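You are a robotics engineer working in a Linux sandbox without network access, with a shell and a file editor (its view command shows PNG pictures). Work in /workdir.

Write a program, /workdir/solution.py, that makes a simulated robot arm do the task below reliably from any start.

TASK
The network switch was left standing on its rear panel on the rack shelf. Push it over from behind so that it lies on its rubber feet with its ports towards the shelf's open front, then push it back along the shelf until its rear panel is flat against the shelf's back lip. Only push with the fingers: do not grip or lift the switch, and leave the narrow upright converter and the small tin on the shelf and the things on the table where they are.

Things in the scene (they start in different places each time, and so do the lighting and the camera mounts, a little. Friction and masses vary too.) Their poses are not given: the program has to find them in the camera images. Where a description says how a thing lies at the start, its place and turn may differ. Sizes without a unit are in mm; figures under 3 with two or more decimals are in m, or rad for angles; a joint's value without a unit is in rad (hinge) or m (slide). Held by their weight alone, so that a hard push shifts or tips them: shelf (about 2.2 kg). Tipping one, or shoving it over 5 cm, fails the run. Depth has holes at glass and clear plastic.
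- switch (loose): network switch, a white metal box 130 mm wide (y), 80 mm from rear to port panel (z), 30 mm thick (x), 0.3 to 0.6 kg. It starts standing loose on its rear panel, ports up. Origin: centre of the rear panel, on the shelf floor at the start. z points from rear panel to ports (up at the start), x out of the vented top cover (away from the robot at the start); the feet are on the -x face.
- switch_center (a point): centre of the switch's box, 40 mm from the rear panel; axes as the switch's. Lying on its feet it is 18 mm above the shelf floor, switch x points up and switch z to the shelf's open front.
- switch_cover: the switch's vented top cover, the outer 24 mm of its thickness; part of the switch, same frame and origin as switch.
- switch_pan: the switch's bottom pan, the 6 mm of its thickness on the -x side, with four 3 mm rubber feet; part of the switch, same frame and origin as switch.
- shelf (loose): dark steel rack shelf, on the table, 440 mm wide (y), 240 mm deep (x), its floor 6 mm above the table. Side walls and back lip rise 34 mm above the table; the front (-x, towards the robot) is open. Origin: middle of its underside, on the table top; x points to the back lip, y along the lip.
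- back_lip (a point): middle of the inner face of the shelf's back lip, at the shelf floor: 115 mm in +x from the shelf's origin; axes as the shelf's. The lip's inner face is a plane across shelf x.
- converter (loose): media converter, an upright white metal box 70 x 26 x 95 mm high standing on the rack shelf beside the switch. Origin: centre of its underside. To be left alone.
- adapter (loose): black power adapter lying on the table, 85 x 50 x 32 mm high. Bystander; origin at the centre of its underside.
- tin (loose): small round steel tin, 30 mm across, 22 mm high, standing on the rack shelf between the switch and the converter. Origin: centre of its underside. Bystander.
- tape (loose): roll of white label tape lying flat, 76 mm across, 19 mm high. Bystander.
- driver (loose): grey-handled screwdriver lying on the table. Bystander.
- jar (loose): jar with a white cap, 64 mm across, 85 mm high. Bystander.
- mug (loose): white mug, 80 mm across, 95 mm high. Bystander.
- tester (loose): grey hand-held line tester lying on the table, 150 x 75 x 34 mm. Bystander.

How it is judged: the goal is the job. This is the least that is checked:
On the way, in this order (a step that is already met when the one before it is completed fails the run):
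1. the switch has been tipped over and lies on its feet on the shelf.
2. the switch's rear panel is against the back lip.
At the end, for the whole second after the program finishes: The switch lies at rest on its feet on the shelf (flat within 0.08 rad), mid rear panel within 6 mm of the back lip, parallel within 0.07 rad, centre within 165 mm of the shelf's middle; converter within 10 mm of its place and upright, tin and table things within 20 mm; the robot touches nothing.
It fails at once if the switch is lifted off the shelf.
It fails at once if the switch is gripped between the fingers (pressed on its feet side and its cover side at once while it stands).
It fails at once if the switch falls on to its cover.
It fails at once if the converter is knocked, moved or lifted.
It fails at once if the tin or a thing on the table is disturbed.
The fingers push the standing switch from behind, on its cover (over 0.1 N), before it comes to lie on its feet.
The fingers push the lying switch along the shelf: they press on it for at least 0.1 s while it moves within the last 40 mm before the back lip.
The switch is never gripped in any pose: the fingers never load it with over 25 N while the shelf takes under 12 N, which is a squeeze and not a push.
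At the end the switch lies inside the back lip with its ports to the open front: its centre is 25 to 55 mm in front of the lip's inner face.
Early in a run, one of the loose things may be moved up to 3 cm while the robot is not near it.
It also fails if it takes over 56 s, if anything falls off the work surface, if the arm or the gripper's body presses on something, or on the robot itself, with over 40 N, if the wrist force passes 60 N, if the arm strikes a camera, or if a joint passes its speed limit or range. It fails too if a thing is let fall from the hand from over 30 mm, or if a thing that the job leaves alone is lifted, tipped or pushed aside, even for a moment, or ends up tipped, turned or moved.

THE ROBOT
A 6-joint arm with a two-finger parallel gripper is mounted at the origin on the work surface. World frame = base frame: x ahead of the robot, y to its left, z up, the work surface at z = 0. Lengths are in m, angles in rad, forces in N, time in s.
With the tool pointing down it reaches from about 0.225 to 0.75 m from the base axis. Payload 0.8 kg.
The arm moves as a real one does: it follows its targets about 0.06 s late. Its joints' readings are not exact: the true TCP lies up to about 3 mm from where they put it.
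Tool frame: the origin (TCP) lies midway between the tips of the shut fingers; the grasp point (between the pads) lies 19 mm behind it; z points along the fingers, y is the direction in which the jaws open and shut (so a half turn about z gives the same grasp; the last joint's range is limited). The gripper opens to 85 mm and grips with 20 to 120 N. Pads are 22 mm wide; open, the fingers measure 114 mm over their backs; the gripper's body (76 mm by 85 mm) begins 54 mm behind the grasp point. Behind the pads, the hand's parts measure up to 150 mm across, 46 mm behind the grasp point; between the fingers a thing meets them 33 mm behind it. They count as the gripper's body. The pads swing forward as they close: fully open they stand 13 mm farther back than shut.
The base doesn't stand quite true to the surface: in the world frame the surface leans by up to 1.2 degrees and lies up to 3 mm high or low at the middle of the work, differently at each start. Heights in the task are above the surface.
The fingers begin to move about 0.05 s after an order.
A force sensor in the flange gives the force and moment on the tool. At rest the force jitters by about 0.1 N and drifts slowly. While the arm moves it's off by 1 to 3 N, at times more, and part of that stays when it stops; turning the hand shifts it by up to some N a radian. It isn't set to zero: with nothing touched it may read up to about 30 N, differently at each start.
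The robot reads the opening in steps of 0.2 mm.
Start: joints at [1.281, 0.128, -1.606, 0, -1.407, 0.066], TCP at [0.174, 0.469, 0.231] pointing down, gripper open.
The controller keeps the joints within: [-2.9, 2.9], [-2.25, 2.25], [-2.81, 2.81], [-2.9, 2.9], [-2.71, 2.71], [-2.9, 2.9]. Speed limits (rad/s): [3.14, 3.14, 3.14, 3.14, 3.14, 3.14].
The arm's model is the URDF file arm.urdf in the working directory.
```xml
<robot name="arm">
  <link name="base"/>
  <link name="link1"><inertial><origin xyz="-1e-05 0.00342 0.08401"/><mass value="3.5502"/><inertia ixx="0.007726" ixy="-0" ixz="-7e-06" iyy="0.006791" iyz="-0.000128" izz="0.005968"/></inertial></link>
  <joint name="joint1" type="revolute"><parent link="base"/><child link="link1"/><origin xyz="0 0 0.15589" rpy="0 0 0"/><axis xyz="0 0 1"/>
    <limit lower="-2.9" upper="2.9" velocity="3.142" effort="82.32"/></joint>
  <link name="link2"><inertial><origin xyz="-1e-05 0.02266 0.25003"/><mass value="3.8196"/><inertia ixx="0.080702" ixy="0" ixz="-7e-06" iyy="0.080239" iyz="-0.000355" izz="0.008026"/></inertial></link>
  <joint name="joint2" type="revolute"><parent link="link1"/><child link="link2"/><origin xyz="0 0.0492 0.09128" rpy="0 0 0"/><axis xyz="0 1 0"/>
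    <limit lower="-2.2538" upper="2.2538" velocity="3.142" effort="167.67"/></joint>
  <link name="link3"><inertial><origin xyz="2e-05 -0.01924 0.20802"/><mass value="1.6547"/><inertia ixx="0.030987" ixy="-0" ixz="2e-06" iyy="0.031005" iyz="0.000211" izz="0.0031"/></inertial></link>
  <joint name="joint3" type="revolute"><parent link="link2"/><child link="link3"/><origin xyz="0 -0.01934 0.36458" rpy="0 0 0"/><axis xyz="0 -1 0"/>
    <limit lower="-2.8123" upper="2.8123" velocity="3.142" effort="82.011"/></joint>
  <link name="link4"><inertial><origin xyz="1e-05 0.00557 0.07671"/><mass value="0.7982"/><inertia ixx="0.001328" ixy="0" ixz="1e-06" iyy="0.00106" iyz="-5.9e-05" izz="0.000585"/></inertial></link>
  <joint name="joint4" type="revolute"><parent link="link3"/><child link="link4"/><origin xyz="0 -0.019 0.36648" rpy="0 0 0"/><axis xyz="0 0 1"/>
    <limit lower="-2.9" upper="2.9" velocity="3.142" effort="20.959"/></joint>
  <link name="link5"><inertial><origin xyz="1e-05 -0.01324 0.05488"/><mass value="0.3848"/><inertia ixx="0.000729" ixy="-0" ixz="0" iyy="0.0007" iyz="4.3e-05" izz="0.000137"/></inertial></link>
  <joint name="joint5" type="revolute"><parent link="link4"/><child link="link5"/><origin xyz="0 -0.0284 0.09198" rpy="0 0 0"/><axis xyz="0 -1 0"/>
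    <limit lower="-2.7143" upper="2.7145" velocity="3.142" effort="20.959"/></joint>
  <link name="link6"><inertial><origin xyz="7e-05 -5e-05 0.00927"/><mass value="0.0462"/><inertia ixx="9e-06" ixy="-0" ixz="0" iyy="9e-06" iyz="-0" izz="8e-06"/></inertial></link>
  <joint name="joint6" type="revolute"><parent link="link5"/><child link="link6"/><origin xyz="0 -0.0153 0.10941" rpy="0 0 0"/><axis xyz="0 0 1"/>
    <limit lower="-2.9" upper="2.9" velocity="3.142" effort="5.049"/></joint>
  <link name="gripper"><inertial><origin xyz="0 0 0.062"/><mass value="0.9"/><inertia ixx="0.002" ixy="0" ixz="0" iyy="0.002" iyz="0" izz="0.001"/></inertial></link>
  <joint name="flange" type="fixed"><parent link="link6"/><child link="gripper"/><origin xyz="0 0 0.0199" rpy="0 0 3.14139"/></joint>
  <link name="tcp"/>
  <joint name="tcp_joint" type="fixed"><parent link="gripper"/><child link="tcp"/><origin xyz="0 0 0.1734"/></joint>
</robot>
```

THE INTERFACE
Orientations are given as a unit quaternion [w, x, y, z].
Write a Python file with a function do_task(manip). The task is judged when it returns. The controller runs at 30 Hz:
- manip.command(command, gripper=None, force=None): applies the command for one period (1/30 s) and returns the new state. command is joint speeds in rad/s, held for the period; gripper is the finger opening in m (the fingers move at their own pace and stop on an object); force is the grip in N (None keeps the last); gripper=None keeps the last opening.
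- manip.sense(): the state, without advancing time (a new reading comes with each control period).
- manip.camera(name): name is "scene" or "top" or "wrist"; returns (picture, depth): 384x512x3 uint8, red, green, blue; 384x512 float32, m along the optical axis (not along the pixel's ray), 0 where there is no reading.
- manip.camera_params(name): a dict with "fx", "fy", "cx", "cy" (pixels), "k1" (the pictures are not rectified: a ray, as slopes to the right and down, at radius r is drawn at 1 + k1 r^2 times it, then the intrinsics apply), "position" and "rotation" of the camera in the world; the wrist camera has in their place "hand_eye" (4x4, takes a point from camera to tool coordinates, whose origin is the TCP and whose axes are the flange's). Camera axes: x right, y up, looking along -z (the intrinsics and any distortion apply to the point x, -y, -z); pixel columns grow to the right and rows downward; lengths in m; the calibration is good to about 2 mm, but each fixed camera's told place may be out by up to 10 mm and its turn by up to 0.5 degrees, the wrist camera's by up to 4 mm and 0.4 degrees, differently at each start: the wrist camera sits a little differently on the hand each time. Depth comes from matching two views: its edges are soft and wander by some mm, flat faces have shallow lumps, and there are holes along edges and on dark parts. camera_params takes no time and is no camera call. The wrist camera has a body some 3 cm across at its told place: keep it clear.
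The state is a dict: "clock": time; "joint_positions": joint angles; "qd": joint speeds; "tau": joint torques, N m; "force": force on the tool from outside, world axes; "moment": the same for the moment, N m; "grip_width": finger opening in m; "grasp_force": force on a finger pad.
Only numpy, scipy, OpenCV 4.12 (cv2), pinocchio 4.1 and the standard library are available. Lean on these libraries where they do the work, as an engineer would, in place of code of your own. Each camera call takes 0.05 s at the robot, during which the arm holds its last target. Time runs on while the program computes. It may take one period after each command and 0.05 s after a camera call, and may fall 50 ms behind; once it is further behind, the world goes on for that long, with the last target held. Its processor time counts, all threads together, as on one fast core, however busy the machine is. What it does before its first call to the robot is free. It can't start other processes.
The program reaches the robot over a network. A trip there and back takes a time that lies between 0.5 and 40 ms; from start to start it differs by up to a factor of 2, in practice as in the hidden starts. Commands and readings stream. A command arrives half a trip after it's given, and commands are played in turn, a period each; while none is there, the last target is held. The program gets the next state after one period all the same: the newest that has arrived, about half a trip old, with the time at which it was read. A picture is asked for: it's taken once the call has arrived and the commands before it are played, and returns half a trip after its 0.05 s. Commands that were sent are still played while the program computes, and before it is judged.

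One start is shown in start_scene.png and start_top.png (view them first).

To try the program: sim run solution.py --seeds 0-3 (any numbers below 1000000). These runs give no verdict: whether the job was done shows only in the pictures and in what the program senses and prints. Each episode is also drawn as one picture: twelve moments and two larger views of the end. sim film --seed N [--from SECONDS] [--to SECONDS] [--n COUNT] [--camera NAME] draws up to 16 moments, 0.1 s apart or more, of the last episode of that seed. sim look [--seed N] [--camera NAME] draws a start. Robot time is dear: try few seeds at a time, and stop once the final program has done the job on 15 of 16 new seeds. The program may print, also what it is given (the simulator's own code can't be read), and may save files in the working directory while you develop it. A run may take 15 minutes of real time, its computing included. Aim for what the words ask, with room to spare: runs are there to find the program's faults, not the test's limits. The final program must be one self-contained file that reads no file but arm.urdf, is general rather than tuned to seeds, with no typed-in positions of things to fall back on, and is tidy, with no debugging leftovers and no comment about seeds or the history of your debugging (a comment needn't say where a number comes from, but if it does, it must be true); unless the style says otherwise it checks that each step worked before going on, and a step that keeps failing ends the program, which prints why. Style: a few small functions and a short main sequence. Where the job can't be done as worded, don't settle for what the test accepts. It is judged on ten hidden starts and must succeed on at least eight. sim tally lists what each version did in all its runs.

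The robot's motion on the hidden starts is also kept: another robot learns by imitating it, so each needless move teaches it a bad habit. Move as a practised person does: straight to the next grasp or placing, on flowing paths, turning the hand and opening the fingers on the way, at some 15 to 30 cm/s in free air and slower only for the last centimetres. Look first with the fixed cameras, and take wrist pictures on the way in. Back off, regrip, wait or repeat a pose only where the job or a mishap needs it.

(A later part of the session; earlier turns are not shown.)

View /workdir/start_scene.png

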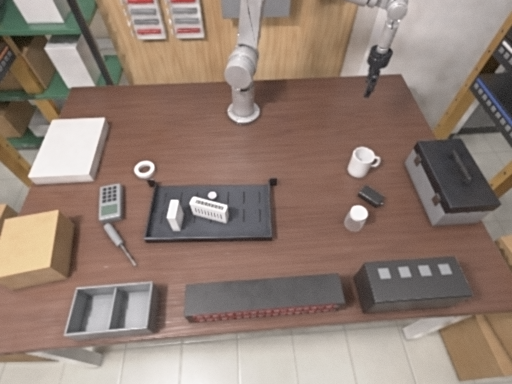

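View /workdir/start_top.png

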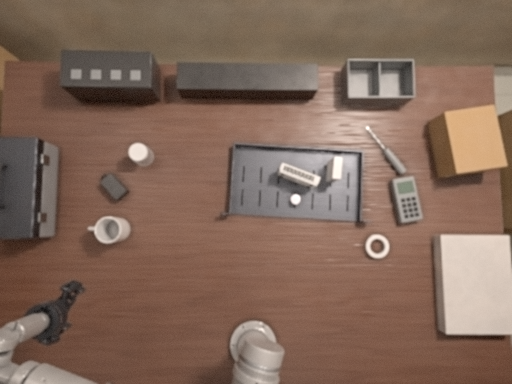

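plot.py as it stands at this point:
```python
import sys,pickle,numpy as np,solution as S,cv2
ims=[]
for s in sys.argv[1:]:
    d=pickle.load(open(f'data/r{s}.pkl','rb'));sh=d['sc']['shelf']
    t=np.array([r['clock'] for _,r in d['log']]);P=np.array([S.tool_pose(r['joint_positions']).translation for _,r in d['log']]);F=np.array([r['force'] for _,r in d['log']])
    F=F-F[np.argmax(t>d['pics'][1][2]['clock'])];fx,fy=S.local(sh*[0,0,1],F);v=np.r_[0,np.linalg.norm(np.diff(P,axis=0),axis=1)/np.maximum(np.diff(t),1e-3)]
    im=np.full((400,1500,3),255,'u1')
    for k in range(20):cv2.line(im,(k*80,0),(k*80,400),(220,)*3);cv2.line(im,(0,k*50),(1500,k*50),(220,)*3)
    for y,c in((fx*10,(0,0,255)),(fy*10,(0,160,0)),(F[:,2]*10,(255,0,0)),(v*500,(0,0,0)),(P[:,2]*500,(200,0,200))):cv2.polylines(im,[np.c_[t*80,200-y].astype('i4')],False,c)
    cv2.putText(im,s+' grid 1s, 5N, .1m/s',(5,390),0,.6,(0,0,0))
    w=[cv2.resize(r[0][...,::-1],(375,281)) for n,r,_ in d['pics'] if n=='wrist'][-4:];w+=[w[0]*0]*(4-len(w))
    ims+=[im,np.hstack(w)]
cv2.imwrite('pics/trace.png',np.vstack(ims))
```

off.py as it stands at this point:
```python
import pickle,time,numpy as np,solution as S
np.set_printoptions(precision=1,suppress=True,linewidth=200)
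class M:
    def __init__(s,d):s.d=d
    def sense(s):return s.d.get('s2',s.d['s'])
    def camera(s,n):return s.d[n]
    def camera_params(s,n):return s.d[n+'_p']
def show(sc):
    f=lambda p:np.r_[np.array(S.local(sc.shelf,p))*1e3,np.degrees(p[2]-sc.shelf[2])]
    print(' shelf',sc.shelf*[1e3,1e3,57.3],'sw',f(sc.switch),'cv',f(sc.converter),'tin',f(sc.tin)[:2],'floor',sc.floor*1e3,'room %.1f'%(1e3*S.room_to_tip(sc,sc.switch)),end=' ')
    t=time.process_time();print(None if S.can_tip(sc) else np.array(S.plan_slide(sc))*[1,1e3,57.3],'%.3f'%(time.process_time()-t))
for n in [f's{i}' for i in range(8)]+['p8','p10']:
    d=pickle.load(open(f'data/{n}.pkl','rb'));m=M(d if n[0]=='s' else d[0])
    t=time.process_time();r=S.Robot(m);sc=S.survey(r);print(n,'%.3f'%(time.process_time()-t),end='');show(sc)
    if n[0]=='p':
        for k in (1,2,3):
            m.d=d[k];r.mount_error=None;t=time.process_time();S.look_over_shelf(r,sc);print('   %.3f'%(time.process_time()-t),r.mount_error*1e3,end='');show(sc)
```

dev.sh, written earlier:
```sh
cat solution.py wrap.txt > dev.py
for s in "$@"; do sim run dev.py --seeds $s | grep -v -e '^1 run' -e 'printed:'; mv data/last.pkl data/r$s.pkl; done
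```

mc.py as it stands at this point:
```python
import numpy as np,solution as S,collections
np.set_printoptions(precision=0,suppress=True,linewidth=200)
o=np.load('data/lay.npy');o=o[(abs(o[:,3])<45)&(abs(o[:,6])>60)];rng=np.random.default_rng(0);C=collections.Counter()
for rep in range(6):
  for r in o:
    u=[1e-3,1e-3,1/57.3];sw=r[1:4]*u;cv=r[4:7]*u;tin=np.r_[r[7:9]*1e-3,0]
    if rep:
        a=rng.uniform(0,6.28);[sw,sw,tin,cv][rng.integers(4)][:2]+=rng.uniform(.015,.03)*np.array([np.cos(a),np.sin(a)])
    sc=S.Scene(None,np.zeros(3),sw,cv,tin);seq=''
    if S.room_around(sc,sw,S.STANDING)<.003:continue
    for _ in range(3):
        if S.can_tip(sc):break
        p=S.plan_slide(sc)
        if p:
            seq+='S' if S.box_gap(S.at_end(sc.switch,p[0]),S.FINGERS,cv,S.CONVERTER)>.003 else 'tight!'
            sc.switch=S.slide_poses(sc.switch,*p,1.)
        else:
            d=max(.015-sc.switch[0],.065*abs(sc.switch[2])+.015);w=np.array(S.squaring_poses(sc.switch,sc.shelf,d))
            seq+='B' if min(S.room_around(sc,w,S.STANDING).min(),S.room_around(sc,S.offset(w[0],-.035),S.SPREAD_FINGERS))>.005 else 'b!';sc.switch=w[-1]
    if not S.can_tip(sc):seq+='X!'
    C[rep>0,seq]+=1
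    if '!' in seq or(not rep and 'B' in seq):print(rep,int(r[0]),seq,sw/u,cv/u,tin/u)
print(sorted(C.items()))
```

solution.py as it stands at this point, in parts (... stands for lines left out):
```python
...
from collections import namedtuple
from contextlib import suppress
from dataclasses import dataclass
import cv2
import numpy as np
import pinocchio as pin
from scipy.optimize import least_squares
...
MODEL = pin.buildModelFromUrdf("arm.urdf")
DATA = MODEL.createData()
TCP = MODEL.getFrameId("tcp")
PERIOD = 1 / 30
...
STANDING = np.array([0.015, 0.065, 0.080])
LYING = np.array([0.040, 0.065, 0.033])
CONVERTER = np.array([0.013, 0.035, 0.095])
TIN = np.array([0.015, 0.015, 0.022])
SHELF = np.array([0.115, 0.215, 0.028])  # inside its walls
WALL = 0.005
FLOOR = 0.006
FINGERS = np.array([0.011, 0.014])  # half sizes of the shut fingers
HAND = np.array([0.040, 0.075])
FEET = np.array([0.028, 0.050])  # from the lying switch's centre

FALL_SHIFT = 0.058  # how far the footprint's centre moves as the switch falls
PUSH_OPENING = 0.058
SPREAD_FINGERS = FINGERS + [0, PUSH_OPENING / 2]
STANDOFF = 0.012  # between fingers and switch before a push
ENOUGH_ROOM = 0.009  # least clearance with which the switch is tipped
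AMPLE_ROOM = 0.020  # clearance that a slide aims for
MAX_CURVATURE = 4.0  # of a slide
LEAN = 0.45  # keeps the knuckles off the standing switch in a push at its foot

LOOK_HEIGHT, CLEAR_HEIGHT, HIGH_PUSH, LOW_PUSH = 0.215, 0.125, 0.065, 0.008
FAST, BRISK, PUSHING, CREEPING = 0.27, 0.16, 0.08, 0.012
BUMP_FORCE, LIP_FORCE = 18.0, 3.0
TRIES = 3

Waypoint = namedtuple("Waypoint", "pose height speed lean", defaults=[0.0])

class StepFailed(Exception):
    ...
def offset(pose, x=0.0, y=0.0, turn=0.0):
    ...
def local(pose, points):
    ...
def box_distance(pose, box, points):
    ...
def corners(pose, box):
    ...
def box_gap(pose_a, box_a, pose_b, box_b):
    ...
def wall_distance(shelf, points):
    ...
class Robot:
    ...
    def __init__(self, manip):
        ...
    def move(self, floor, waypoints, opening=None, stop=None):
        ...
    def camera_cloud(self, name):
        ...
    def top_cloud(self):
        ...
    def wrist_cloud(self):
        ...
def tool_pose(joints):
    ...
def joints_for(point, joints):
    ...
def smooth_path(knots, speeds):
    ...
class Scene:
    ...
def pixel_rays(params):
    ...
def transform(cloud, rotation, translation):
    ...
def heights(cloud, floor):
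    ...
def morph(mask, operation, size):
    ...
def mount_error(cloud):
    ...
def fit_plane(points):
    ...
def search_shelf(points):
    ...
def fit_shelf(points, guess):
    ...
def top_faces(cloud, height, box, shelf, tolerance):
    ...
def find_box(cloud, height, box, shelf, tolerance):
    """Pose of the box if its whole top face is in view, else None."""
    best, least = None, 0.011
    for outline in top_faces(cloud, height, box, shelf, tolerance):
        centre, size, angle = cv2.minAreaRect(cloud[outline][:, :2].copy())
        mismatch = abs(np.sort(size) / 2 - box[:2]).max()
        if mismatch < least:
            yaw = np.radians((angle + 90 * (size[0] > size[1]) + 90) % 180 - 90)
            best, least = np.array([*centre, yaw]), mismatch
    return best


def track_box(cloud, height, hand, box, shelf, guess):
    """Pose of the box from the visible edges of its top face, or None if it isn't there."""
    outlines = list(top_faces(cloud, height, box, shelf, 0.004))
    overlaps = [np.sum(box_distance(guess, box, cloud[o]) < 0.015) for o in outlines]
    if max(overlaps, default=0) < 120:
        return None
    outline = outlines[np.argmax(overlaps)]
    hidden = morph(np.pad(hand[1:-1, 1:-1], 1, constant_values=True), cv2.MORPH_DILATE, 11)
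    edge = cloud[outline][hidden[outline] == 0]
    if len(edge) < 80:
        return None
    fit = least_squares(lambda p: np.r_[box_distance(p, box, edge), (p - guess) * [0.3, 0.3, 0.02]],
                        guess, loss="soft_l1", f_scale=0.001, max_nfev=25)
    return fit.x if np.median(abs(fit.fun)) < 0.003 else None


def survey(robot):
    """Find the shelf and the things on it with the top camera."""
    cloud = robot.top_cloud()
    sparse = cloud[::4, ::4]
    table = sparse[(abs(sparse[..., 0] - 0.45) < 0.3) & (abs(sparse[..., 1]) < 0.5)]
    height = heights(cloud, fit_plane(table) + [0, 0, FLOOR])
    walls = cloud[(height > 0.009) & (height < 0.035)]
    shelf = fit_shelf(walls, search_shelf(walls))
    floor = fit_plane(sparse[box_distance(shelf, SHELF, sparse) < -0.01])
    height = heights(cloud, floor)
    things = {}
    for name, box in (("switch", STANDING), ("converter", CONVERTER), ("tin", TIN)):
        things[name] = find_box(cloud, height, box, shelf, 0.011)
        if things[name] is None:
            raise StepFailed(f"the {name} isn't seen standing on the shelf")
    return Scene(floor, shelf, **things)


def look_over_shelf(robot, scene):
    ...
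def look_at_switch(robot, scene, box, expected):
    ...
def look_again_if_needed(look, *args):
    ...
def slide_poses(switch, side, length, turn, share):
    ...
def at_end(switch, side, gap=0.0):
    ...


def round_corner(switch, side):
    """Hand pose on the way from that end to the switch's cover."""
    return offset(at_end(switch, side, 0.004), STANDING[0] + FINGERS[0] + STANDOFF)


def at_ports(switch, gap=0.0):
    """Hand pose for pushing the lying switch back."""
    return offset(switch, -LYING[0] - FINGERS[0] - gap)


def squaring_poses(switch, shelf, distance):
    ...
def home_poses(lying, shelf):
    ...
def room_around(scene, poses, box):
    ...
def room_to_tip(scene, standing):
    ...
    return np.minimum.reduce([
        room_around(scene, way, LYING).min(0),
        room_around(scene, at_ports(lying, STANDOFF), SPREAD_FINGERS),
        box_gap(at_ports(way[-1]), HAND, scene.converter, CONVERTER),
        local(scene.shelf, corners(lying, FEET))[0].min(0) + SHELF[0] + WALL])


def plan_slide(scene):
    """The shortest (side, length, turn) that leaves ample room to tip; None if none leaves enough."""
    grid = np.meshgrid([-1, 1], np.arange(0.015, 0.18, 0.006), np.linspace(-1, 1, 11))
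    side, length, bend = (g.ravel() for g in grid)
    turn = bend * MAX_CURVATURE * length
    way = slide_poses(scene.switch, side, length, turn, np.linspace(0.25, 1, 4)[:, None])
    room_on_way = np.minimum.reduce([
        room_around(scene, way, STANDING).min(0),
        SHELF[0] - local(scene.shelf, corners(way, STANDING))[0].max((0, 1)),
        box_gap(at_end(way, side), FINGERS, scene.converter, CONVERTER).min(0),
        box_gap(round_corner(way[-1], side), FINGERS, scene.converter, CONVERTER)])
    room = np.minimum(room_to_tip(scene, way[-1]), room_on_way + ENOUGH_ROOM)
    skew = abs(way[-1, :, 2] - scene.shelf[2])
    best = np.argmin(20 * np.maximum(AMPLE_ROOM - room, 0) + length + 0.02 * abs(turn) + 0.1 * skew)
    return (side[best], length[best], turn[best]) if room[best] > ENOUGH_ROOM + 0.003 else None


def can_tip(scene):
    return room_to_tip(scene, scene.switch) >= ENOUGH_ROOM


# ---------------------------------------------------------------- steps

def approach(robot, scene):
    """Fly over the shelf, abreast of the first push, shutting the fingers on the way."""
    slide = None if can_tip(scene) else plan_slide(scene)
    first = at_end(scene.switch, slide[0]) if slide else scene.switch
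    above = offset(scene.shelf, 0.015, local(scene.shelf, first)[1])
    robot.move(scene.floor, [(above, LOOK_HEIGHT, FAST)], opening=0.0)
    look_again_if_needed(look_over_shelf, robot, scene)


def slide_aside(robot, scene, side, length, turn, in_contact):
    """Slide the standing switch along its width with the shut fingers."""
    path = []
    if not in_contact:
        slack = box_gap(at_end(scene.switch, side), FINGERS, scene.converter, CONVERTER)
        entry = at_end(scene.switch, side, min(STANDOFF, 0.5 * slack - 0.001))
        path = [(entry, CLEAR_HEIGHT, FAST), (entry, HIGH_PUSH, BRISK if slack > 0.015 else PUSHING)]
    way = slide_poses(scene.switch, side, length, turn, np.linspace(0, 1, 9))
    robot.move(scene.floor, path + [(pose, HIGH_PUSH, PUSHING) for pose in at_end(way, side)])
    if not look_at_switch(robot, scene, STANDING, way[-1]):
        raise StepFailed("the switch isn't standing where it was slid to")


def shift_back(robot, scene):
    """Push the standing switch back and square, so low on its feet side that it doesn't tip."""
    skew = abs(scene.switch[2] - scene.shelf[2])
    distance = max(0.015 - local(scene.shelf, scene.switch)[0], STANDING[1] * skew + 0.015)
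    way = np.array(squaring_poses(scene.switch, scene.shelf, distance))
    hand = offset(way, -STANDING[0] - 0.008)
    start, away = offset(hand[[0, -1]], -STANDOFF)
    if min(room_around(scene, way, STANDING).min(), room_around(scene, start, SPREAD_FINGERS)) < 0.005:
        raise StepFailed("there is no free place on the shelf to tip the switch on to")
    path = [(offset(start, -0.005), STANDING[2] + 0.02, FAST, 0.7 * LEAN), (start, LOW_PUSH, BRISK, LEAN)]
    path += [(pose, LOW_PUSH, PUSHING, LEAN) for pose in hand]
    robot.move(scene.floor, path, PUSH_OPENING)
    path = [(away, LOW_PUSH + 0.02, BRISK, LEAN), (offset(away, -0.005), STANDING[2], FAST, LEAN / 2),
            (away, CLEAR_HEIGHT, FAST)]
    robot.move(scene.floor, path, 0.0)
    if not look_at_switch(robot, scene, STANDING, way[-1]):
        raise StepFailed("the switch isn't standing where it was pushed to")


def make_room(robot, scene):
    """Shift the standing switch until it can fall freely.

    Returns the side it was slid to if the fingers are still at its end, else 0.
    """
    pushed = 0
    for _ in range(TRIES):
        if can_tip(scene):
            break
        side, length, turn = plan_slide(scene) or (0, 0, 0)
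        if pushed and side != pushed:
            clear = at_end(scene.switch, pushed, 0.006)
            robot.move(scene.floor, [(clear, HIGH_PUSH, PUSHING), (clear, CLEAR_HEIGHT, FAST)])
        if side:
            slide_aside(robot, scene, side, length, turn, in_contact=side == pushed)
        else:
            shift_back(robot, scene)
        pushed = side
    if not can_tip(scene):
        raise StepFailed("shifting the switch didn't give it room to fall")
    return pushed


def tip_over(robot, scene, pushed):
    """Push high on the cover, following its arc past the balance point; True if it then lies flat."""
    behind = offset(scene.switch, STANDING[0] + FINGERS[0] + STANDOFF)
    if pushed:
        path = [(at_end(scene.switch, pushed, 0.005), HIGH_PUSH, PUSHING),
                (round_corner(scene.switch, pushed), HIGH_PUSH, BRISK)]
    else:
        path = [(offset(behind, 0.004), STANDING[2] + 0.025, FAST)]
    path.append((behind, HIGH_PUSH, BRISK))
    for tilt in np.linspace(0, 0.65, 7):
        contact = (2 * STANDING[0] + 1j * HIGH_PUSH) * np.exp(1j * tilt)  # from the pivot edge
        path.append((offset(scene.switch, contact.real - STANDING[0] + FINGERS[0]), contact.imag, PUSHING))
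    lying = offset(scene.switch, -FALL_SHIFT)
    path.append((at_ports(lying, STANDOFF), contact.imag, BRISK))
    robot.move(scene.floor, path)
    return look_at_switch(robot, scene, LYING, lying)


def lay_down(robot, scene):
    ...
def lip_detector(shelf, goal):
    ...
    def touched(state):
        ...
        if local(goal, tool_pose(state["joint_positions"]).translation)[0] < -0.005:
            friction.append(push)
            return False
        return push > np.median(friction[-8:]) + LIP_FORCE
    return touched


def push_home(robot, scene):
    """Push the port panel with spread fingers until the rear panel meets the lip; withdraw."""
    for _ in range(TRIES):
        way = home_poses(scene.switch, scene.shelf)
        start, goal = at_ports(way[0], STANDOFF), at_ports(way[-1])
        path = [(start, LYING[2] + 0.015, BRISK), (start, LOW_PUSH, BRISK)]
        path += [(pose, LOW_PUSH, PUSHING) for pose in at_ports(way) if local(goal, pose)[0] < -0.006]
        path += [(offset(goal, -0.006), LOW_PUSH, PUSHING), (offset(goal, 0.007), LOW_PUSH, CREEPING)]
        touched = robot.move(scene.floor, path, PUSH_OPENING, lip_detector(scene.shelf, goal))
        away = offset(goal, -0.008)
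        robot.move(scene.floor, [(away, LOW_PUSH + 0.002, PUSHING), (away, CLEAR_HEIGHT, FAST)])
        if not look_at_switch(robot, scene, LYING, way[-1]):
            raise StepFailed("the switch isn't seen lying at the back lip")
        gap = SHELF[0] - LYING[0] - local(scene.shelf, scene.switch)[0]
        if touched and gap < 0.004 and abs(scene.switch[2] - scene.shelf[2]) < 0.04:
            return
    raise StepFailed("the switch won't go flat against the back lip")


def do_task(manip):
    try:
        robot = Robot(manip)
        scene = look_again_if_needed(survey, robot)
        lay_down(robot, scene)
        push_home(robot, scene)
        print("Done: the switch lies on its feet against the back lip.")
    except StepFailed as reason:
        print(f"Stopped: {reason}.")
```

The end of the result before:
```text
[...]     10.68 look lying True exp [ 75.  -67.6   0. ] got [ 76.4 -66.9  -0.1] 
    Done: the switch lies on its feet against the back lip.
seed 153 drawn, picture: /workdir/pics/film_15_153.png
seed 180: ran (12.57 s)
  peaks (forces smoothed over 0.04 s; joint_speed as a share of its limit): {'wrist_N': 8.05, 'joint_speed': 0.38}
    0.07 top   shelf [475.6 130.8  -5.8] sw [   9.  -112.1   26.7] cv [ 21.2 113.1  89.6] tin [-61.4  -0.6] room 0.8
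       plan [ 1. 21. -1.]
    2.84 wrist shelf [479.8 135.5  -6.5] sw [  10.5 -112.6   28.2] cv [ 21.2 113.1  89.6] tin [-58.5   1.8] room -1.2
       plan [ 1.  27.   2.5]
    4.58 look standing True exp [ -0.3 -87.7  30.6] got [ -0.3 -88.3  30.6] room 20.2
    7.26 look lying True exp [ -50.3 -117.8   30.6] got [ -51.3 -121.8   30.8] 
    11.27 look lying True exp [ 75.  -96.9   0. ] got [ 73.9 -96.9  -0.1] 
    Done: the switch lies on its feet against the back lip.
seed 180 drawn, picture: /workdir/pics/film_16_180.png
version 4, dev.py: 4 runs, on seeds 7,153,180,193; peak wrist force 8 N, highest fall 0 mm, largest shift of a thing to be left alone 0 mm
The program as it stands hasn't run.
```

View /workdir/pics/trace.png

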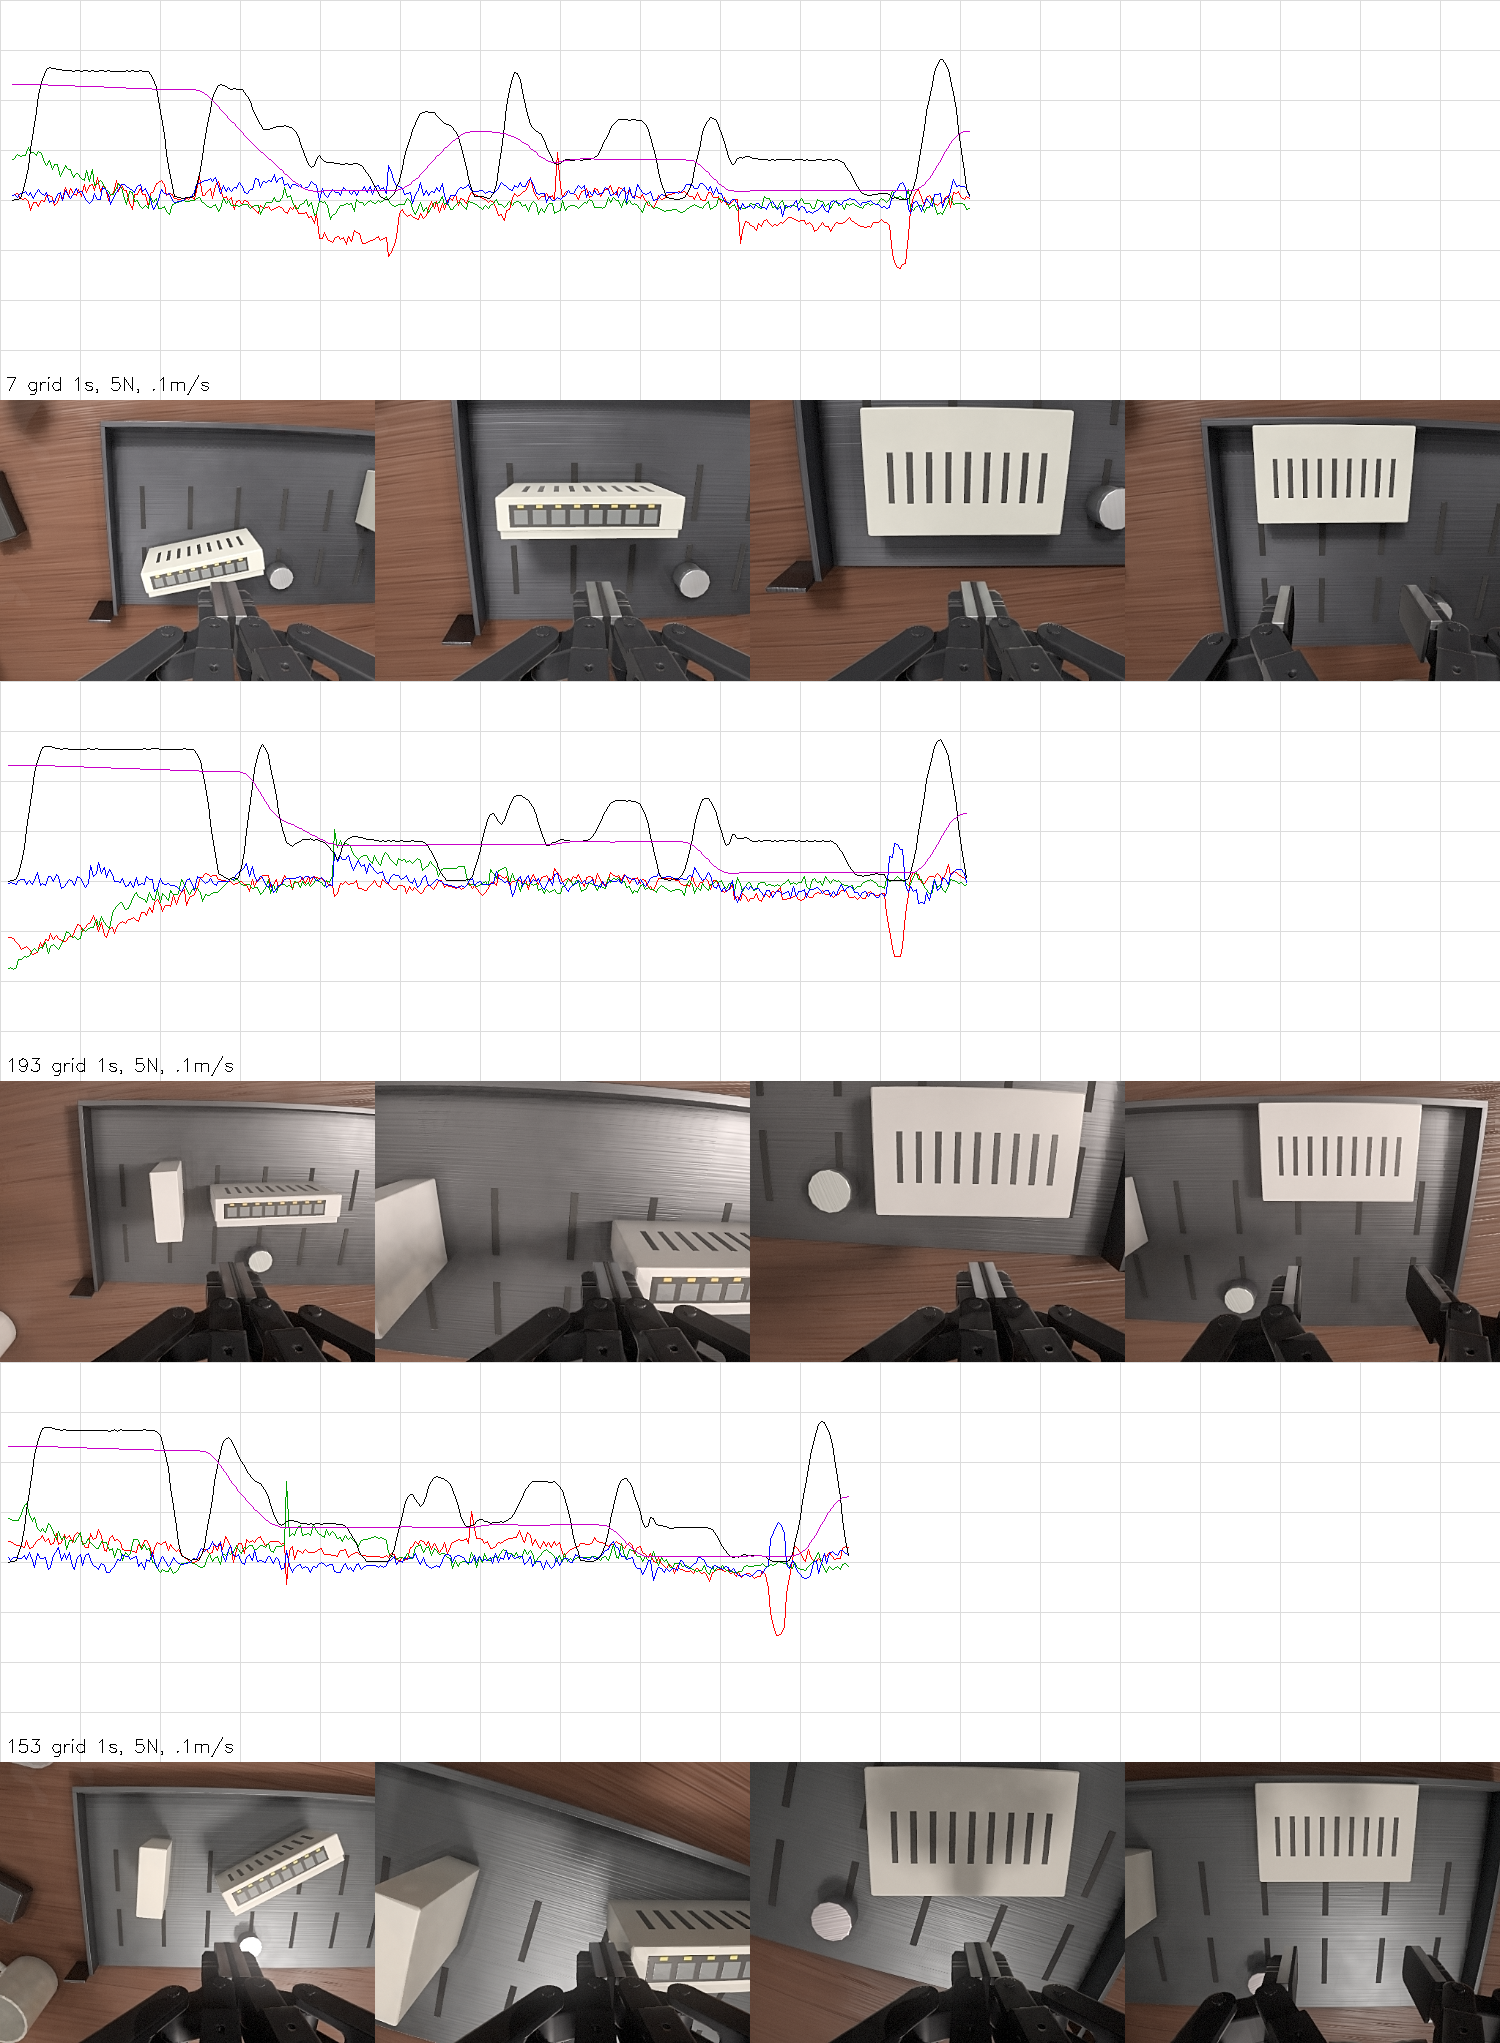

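```bash
cd /workdir; python3 -c "
import pickle;d=pickle.load(open('data/r7.pkl','rb'));print([(round(r['clock'],2),round(r['grip_width']*1e3)) for _,r in d['log'][:30:3]])"
head -9 ed.py > ed2.py; cat >> ed2.py <<'E'
rep("offset(scene.shelf, 0.015, local","offset(scene.shelf, 0, local")
between("    robot.move(scene.floor, path, PUSH_OPENING)\n    path = [(away","    if not look_at_switch",'''    path += [(away, LOW_PUSH + 0.01, PUSHING, LEAN), (offset(away, -0.005), STANDING[2], FAST, LEAN / 2),
             (away, CLEAR_HEIGHT, FAST)]
    robot.move(scene.floor, path, PUSH_OPENING)
''')
rep("        entry = at_end(scene.switch, side, min(STANDOFF, 0.5 * slack - 0.001))","""        if slack < -0.001:
            raise StepFailed("the fingers don't fit between the switch and the converter")
        entry = at_end(scene.switch, side, min(STANDOFF, 0.4 * slack, slack - 0.003))""")
rep("for pose in at_end(way, side)])","for pose in at_end(way, side)], SHUT)")
rep("contact.imag, BRISK))\n    robot.move(scene.floor, path)","contact.imag, BRISK))\n    robot.move(scene.floor, path, SHUT)")
rep("FAST)], opening=0.0)","FAST)], SHUT)")
rep("PUSH_OPENING = 0.058","SHUT, PUSH_OPENING = 0.0, 0.058")
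open('solution.py','w').write(s)
E
python3 ed2.py; bash dev.sh 162 68 126 160 61 10;python3 plot.py 162 126 160; sim tally | tail -2
```

View /workdir/pics/trace.png

```text
[(0.15, 85), (0.25, 79), (0.35, 65), (0.45, 50), (0.55, 35), (0.65, 19), (0.75, 3), (0.85, 0), (0.95, 0), (1.05, 0)]
seed 162: ran (15.78 s)
  peaks (forces smoothed over 0.04 s; joint_speed as a share of its limit): {'wrist_N': 8.4, 'joint_speed': 0.48}
    0.07 top   shelf [524.4 -64.5   5.5] sw [  2.7 -57.6 -19.5] cv [ 11.5 112.6 -93. ] tin [-74.4  -1.8] room -21.7
       plan None
    3.15 wrist shelf [532.8 -69.1   5.2] sw [  6.2 -56.4 -21.2] cv [ 15.5 114.7 -84.4] tin [-71.7   2.5] room -19.1
       plan None
    6.53 look standing True exp [ 44.4 -63.6   0. ] got [ 40.7 -63.3  -1.7] room 1.2
       plan [-1.  33.   1.5]
    8.34 look standing True exp [ 38.4 -96.3  -0.2] got [ 37.5 -96.2  -0.3] room 20.1
    11.03 look lying True exp [-20.5 -95.9  -0.3] got [-20.4 -98.8  -0.9] 
    14.47 look lying True exp [ 75.  -99.4   0. ] got [ 75.4 -99.2  -0.3] 
    Done: the switch lies on its feet against the back lip.
seed 162 drawn, picture: /workdir/pics/film_17_162.png
seed 68: ran (10.52 s)
  peaks (forces smoothed over 0.04 s; joint_speed as a share of its limit): {'wrist_N': 7.05, 'joint_speed': 0.22}
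    0.07 top   shelf [522.2 -38.8   2.6] sw [  51.2 -121.9   -6. ] cv [ 40.4 112.1 -89.2] tin [-35.   -6.6] room 25.7
    3.28 wrist shelf [509.2 -47.    1.8] sw [  52.9 -123.8   -6.9] cv [ 40.4 112.1 -89.2] tin [-33.8  -0.7] room 28.1
    5.93 look lying True exp [  -4.7 -116.9   -6.9] got [  -4.8 -117.5   -7. ] 
    9.22 look lying True exp [  75.  -121.1    0. ] got [  74.8 -120.5   -0. ] 
    Done: the switch lies on its feet against the back lip.
seed 68 drawn, picture: /workdir/pics/film_18_68.png
seed 126: ran (12.24 s)
  peaks (forces smoothed over 0.04 s; joint_speed as a share of its limit): {'wrist_N': 9.61, 'joint_speed': 0.21}
    0.07 top   shelf [540.2  28.9   9.7] sw [  49.5 -114.2   17.4] cv [ 15.3 106.6 -88.5] tin [-79.3   0. ] room 9.4
    3.08 wrist shelf [542.3  30.4   8.7] sw [  53.1 -113.8   18.8] cv [15.2 95.4 79.9] tin [-75.8  -0.7] room 8.2
       plan [ 1.  15.  -3.4]
    4.90 look standing True exp [  45.  -100.6   15.3] got [  47.  -100.5   16.3] room 24.6
    7.62 look lying True exp [  -8.7 -116.7   16.3] got [  -9.5 -120.4   16.3] 
    10.93 look lying True exp [  75.  -111.4    0. ] got [  74.4 -111.3    0.1] 
    Done: the switch lies on its feet against the back lip.
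seed 126 drawn, picture: /workdir/pics/film_19_126.png
seed 160: ran (9.73 s)
  peaks (forces smoothed over 0.04 s; joint_speed as a share of its limit): {'wrist_N': 8.7, 'joint_speed': 0.21}
    0.07 top   shelf [497.6 -70.7   2.4] sw [ 51.4 102.6   2.3] cv [  25.8 -117.6   80.5] tin [-70.2  -4.5] room 31.4
    2.61 wrist shelf [505.6 -67.1   2.3] sw [ 56.3 108.    1.7] cv [  25.8 -117.6   80.5] tin [-66.5   1.6] room 31.9
    5.28 look lying True exp [ -1.7 106.3   1.7] got [ -2.4 105.5   1.7] 
    8.43 look lying True exp [ 75.  106.4   0. ] got [ 74.3 106.9   0.5] 
    Done: the switch lies on its feet against the back lip.
seed 160 drawn, picture: /workdir/pics/film_20_160.png
seed 61: ran (3.83 s)
  peaks (forces smoothed over 0.04 s; joint_speed as a share of its limit): {'wrist_N': 1.1, 'joint_speed': 0.18}
    0.07 top   shelf [565.4  97.2   3.7] sw [-1.4 33.  17.9] cv [  13.2 -115.7  -86.5] tin [-49.6   0.8] room -52.7
       plan None
    2.52 wrist shelf [561.4  98.6   3.1] sw [ 1.2 35.6 16.8] cv [  19.9 -110.3  -88.1] tin [-52.    2.1] room -52.4
       plan None
    Stopped: there is no free place on the shelf to tip the switch on to.
seed 61 drawn, picture: /workdir/pics/film_21_61.png
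seed 10: ran (13.48 s)
  peaks (forces smoothed over 0.04 s; joint_speed as a share of its limit): {'wrist_N': 8.67, 'joint_speed': 0.21}
    0.06 top   shelf [575.7 -70.7  -7.1] sw [23.2 18.6 11.8] cv [  23.7 -107.5   89.2] tin [-49.   -1.7] room -38.2
       plan [  1.  87. -12.]
    3.23 wrist shelf [577.2 -71.9  -7.5] sw [28.2 19.9 10.6] cv [  28.9 -107.5   87. ] tin [-51.1   0.4] room -31.5
       plan [  1.  87. -12.]
    5.77 look standing True exp [  7.7 105.4  -1.4] got [  9.1 105.2  -1.3] room 26.0
    8.44 look lying True exp [-48.9 106.5  -1.3] got [-50.9 104.1  -0.9] 
    12.18 look lying True exp [ 75.  103.4   0. ] got [ 73.7 104.    0.1] 
    Done: the switch lies on its feet against the back lip.
seed 10 drawn, picture: /workdir/pics/film_22_10.png
version 5, dev.py: 6 runs, on seeds 10,61,68,126,160,162; peak wrist force 10 N, highest fall 0 mm, largest shift of a thing to be left alone 0 mm
The program as it stands hasn't run.
```

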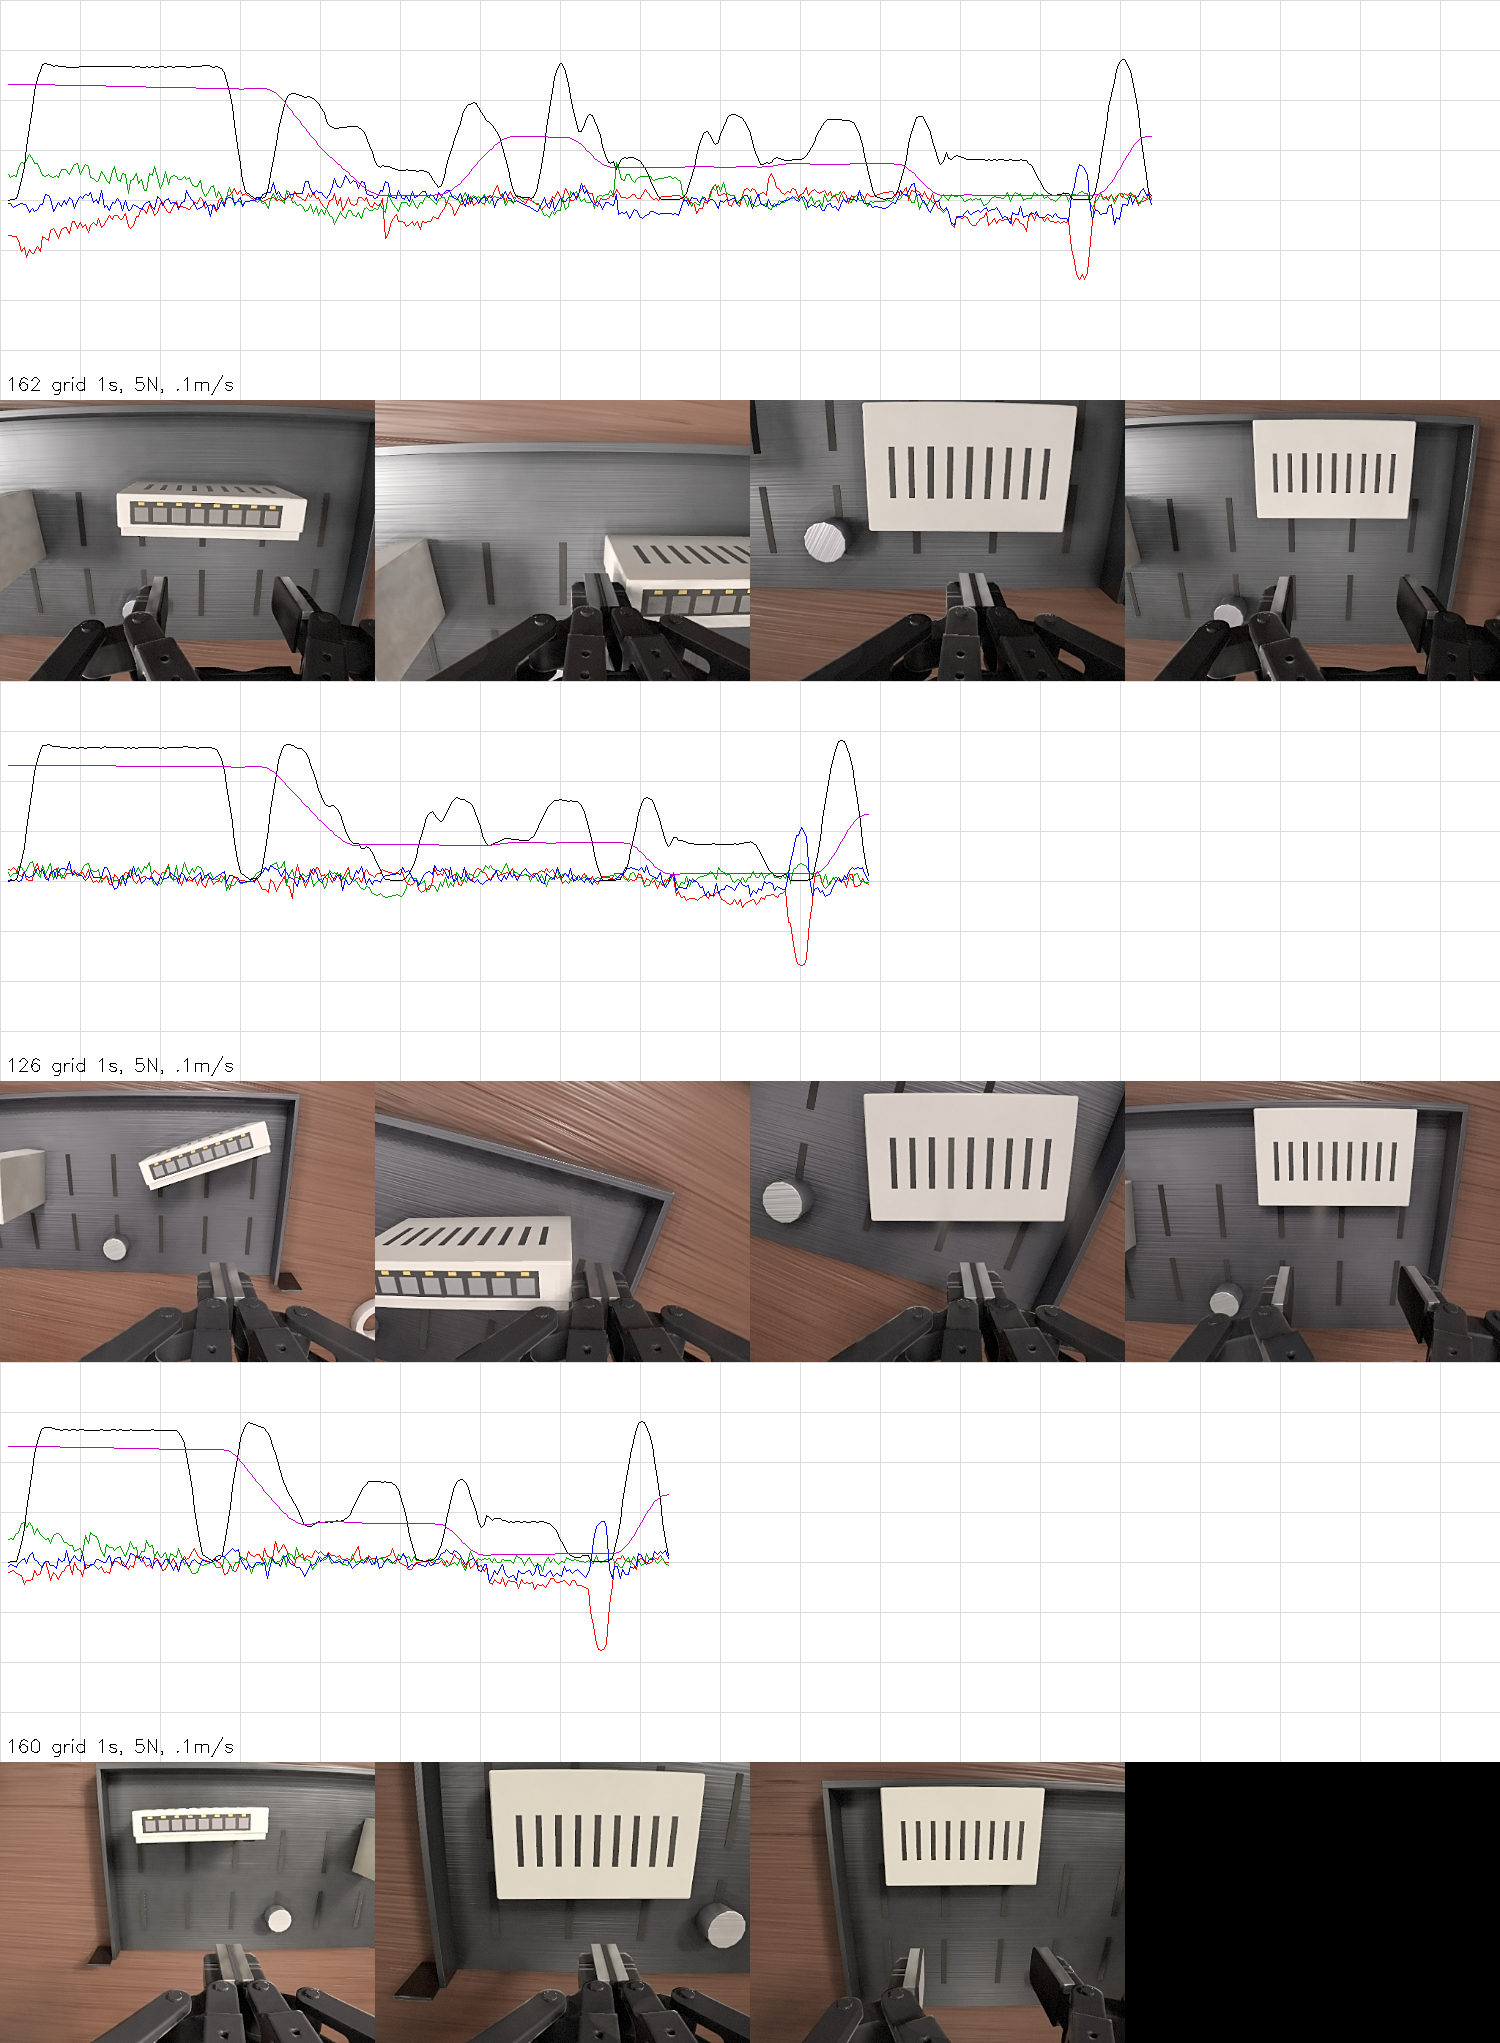

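```bash
cd /workdir; head -9 ed.py > ed3.py; cat >> ed3.py <<'E'
rep("offset(scene.shelf, 0, local","offset(scene.shelf, 0.014, local")
rep("= 0.215, 0.125","= 0.225, 0.125")
rep("ENOUGH_ROOM = 0.009","ENOUGH_ROOM = 0.011")
rep("best, least = None, 0.011","best, least = None, tolerance")
between("def track_box","def survey",'''def track_box(cloud, height, hand, box, shelf, guess):
    """Pose of the box (or tin) from the visible edges of its top face; None if it isn't there."""
    least_pixels = 1000 * (box[0] + box[1])
    outlines = list(top_faces(cloud, height, box, shelf, 0.004))
    overlaps = [np.sum(box_distance(guess, box, cloud[o]) < 0.025) for o in outlines]
    if max(overlaps, default=0) < least_pixels:
        return None
    outline = outlines[np.argmax(overlaps)]
    hidden = morph(np.pad(hand[1:-1, 1:-1], 1, constant_values=True), cv2.MORPH_DILATE, 11)
    edge = cloud[outline][hidden[outline] == 0]
    if len(edge) < least_pixels:
        return None

    def misfit(pose):
        distance = np.hypot(*local(pose, edge)) - TIN[0] if box is TIN else box_distance(pose, box, edge)
        return np.r_[distance, (pose - guess) * [0.1, 0.1, 0.02]]

    fit = least_squares(misfit, guess, loss="soft_l1", f_scale=0.001, x_scale=[1, 1, 10], max_nfev=40)
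    return fit.x if np.median(abs(fit.fun)) < 0.0025 else None


''')
between("def plan_slide","    grid = np.meshgrid",'''def shift_poses(standing, shelf):
    """Poses of the standing switch as it is pushed back past the shelf's middle, and square."""
    squaring = STANDING[1] * abs(standing[..., 2] - shelf[2])
    distance = 0.02 + np.maximum(-local(shelf, standing)[0], squaring)
    return np.array(squaring_poses(standing, shelf, distance))


def room_to_shift(scene, standing):
    """Least clearance if the switch is pushed back from that pose, then tipped and pushed home."""
    way = shift_poses(standing, scene.shelf)
    room_on_way = np.minimum(room_around(scene, way, STANDING).min(0),
                             room_around(scene, at_foot(standing, STANDOFF + 0.005), SPREAD_FINGERS + 0.005))
    return np.minimum(room_to_tip(scene, way[-1]), room_on_way + ENOUGH_ROOM)


def best_slide(scene, room_after):
    """The shortest (side, length, turn) that leaves ample room; None if none leaves enough."""
''')
rep("room = np.minimum(room_to_tip(scene, way[-1]), room_on","room = np.minimum(room_after(scene, way[-1]), room_on")
rep("def can_tip(scene)",'''def plan_slide(scene):
    """The slide to make next, or None if the switch is better pushed back or can't be slid."""
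    slide = best_slide(scene, room_to_tip)
    return slide if slide or can_shift_back(scene) else best_slide(scene, room_to_shift)


def can_shift_back(scene):
    return room_to_shift(scene, scene.switch) >= ENOUGH_ROOM + 0.002


def can_tip(scene)''')
rep("def at_ports(",'''def at_foot(switch, gap=0.0):
    """Pose of the leaning hand for pushing the standing switch back."""
    return offset(switch, -STANDING[0] - 0.008 - gap)


def at_ports(''')
between("    skew = abs(scene.switch[2] - scene.shelf[2])\n    distance","    path = [(offset(start, -0.005)",'''    way = shift_poses(scene.switch, scene.shelf)
    start, away = at_foot(way[[0, -1]], STANDOFF)
''')
rep("for pose in hand]","for pose in at_foot(way)]")
rep("""        else:
            shift_back(robot, scene)
""","""        elif can_shift_back(scene):
            shift_back(robot, scene)
        else:
            raise StepFailed("there is no free place on the shelf to tip the switch on to")
""")
between("        if touched and gap < 0.004","    raise StepFailed(\"the switch won't go flat",'''        skew = scene.switch[2] - scene.shelf[2]
        if touched and gap < 0.005 and abs(skew) < 0.04:
            return gap, skew
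''')
between("        push_home(robot, scene)\n","    except StepFailed as",'''        gap, skew = push_home(robot, scene)
        print(f"Done: the switch lies against the back lip (gap {1000 * gap:.1f} mm, skew {skew:.3f} rad).")
''')
rep('''meets the lip; withdraw."""''','''meets the lip; withdraw.

    Returns the gap and the skew to the lip as seen afterwards.
    """''')
open('solution.py','w').write(s)
E
python3 ed3.py
cat > mc.py <<'E'
import numpy as np,solution as S,collections
np.set_printoptions(precision=0,suppress=True,linewidth=200)
o=np.load('data/lay.npy');o=o[(abs(o[:,3])<45)&(abs(o[:,6])>60)][:,:9];o=np.vstack([o,[61,1.2,35.6,16.8,19.9,-110.3,-88,-52,2.1]]);rng=np.random.default_rng(0);C=collections.Counter()
for rep in range(8):
  for r in o:
    u=[1e-3,1e-3,1/57.3];sw=r[1:4]*u;cv=r[4:7]*u;tin=np.r_[r[7:9]*1e-3,0]
    if rep:
        a=rng.uniform(0,6.28);[sw,sw,tin,cv][rng.integers(4)][:2]+=rng.uniform(.015,.03)*np.array([np.cos(a),np.sin(a)])
    sc=S.Scene(None,np.zeros(3),sw,cv,tin);seq=''
    if S.room_around(sc,sw,S.STANDING)<.003:continue
    for _ in range(3):
        if S.can_tip(sc):break
        p=S.plan_slide(sc)
        if p:
            seq+='S' if S.box_gap(S.at_end(sc.switch,p[0]),S.FINGERS,cv,S.CONVERTER)>.002 else 'tight'
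            sc.switch=S.slide_poses(sc.switch,*p,1.)
        elif S.can_shift_back(sc):seq+='B';sc.switch=S.shift_poses(sc.switch,sc.shelf)[-1]
    if not S.can_tip(sc):seq+='X!'
    C[rep>0,seq]+=1
    if '!' in seq or(not rep and 'B' in seq):print(rep,int(r[0]),seq,sw/u,cv/u,tin/u)
print(sorted(C.items()))
E
python3 mc.py
cat > off.py <<'E'
import pickle,time,glob,copy,numpy as np,solution as S
np.set_printoptions(precision=1,suppress=True,linewidth=200)
class M:
    def __init__(s,d):s.d=d;s.k=0
    def sense(s):return s.d['pics'][s.k][2]
    def camera(s,n):return s.d['pics'][s.k][1]
    def camera_params(s,n):return s.d['par'][n]
rng=np.random.default_rng(1);N=0
for f in sorted(glob.glob('data/r*.pkl')):
    m=M(pickle.load(open(f,'rb')));r=S.Robot(m);top=S.survey(r);m.k=1;ref=copy.deepcopy(top);t=time.process_time();S.look_over_shelf(r,ref)
    g=lambda sc,n:np.array(S.local(sc.shelf,getattr(sc,n)))*1e3
    print(f,'%.3f'%(time.process_time()-t),r.mount_error*1e3,*[g(ref,n)-g(top,n) for n in('switch','converter','tin')])
    for n in ('switch','converter','tin','shelf','all'):
        for a in np.arange(6)*1.05+rng.uniform(0,1):
            sc=copy.deepcopy(top);N+=1
            for k in (('switch','converter','tin','shelf') if n=='all' else (n,)):getattr(sc,k)[:2]+=.03*np.array([np.cos(a),np.sin(a)])
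            try:S.look_over_shelf(r,sc)
            except S.StepFailed as e:print('   ',n,e);continue
            e=np.array([np.linalg.norm((getattr(sc,k)-getattr(ref,k))[:2])*1e3 for k in('switch','converter','tin','shelf')])
            if S.box_gap(ref.switch,S.STANDING,ref.converter,S.CONVERTER)>.1:e[1]=0
            if e.max()>2:print('   ',n,round(a,1),e)
print(N)
E
python3 off.py
```

```text
0 7 B [-34. 113.  13.] [  42. -117.   85.] [-71.   1.   0.]
0 99 B [ -22. -108.   -8.] [ 38. 121.  83.] [-65.  -0.   0.]
0 138 B [ -26. -112.   -2.] [ 53. 125. -95.] [-67.   2.   0.]
0 162 SB [  5. -54. -21.] [ 18. 119. -85.] [-71.   7.   0.]
0 61 SB [ 1. 36. 17.] [  20. -110.  -88.] [-52.   2.   0.]
[((False, ''), 55), ((False, 'B'), 3), ((False, 'S'), 101), ((False, 'SB'), 2), ((True, ''), 369), ((True, 'B'), 30), ((True, 'S'), 684), ((True, 'SB'), 25), ((True, 'SS'), 2), ((True, 'tight'), 13)]
data/r0.pkl 0.018 [-1.3  1.8  0. ] [0.6 0.2] [0.1 2.6] [-1.4 -1.4]
data/r10.pkl 0.016 [-1.4 -2.4  0. ] [4.9 1.4] [ 5.3 -0. ] [-2.2  2.1]
data/r126.pkl 0.016 [-0. -1.  0.] [3.6 0.5] [-0.  0.] [ 3.4 -0.7]
data/r153.pkl 0.017 [1.8 0.9 0. ] [2.6 1.2] [1.6 1.8] [0. 0.]
    tin 0.4 [ 0.  0. 30.  0.]
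    tin 1.5 [ 0.  0. 30.  0.]
    tin 2.5 [ 0.  0. 30.  0.]
    tin 3.6 [ 0.  0. 30.  0.]
    tin 4.6 [ 0.  0. 30.  0.]
    tin 5.7 [ 0.  0. 30.  0.]
    shelf 0.2 [ 0.  0. 30.  0.]
    shelf 1.3 [ 0.   0.  30.1  0.1]
    shelf 2.3 [ 0.   0.  30.1  0.1]
    shelf 3.4 [ 0.   0.  30.   0.1]
    shelf 4.4 [ 0.1  0.  29.9  0.1]
    shelf 5.5 [ 0.   0.  29.9  0.1]
data/r160.pkl 0.017 [1.3 1.7 0. ] [4.9 5.4] [0. 0.] [3.7 6.1]
data/r162.pkl 0.020 [ 4.4 -1.9  0. ] [3.5 1.2] [4. 2.] [2.7 4.3]
data/r180.pkl 0.016 [-1.2  0.4  0. ] [ 1.5 -0.5] [-0.  0.] [2.9 2.5]
data/r193.pkl 0.022 [1.3 3.3 0. ] [0.4 3.6] [2.5 3.2] [0.6 1.1]
data/r3.pkl 0.017 [1.1 0.6 0. ] [2.4 4. ] [3.  3.5] [3.2 2.3]
data/r61.pkl 0.017 [-1.1 -1.6  0. ] [2.6 2.7] [6.6 5.4] [-2.4  1.2]
data/r68.pkl 0.018 [1.6 0.2 0. ] [ 1.7 -1.9] [-0. -0.] [1.2 5.9]
data/r7.pkl 0.014 [ 1.  -0.9  0. ] [3.  2.7] [-0.  0.] [1.3 5.3]
360
```

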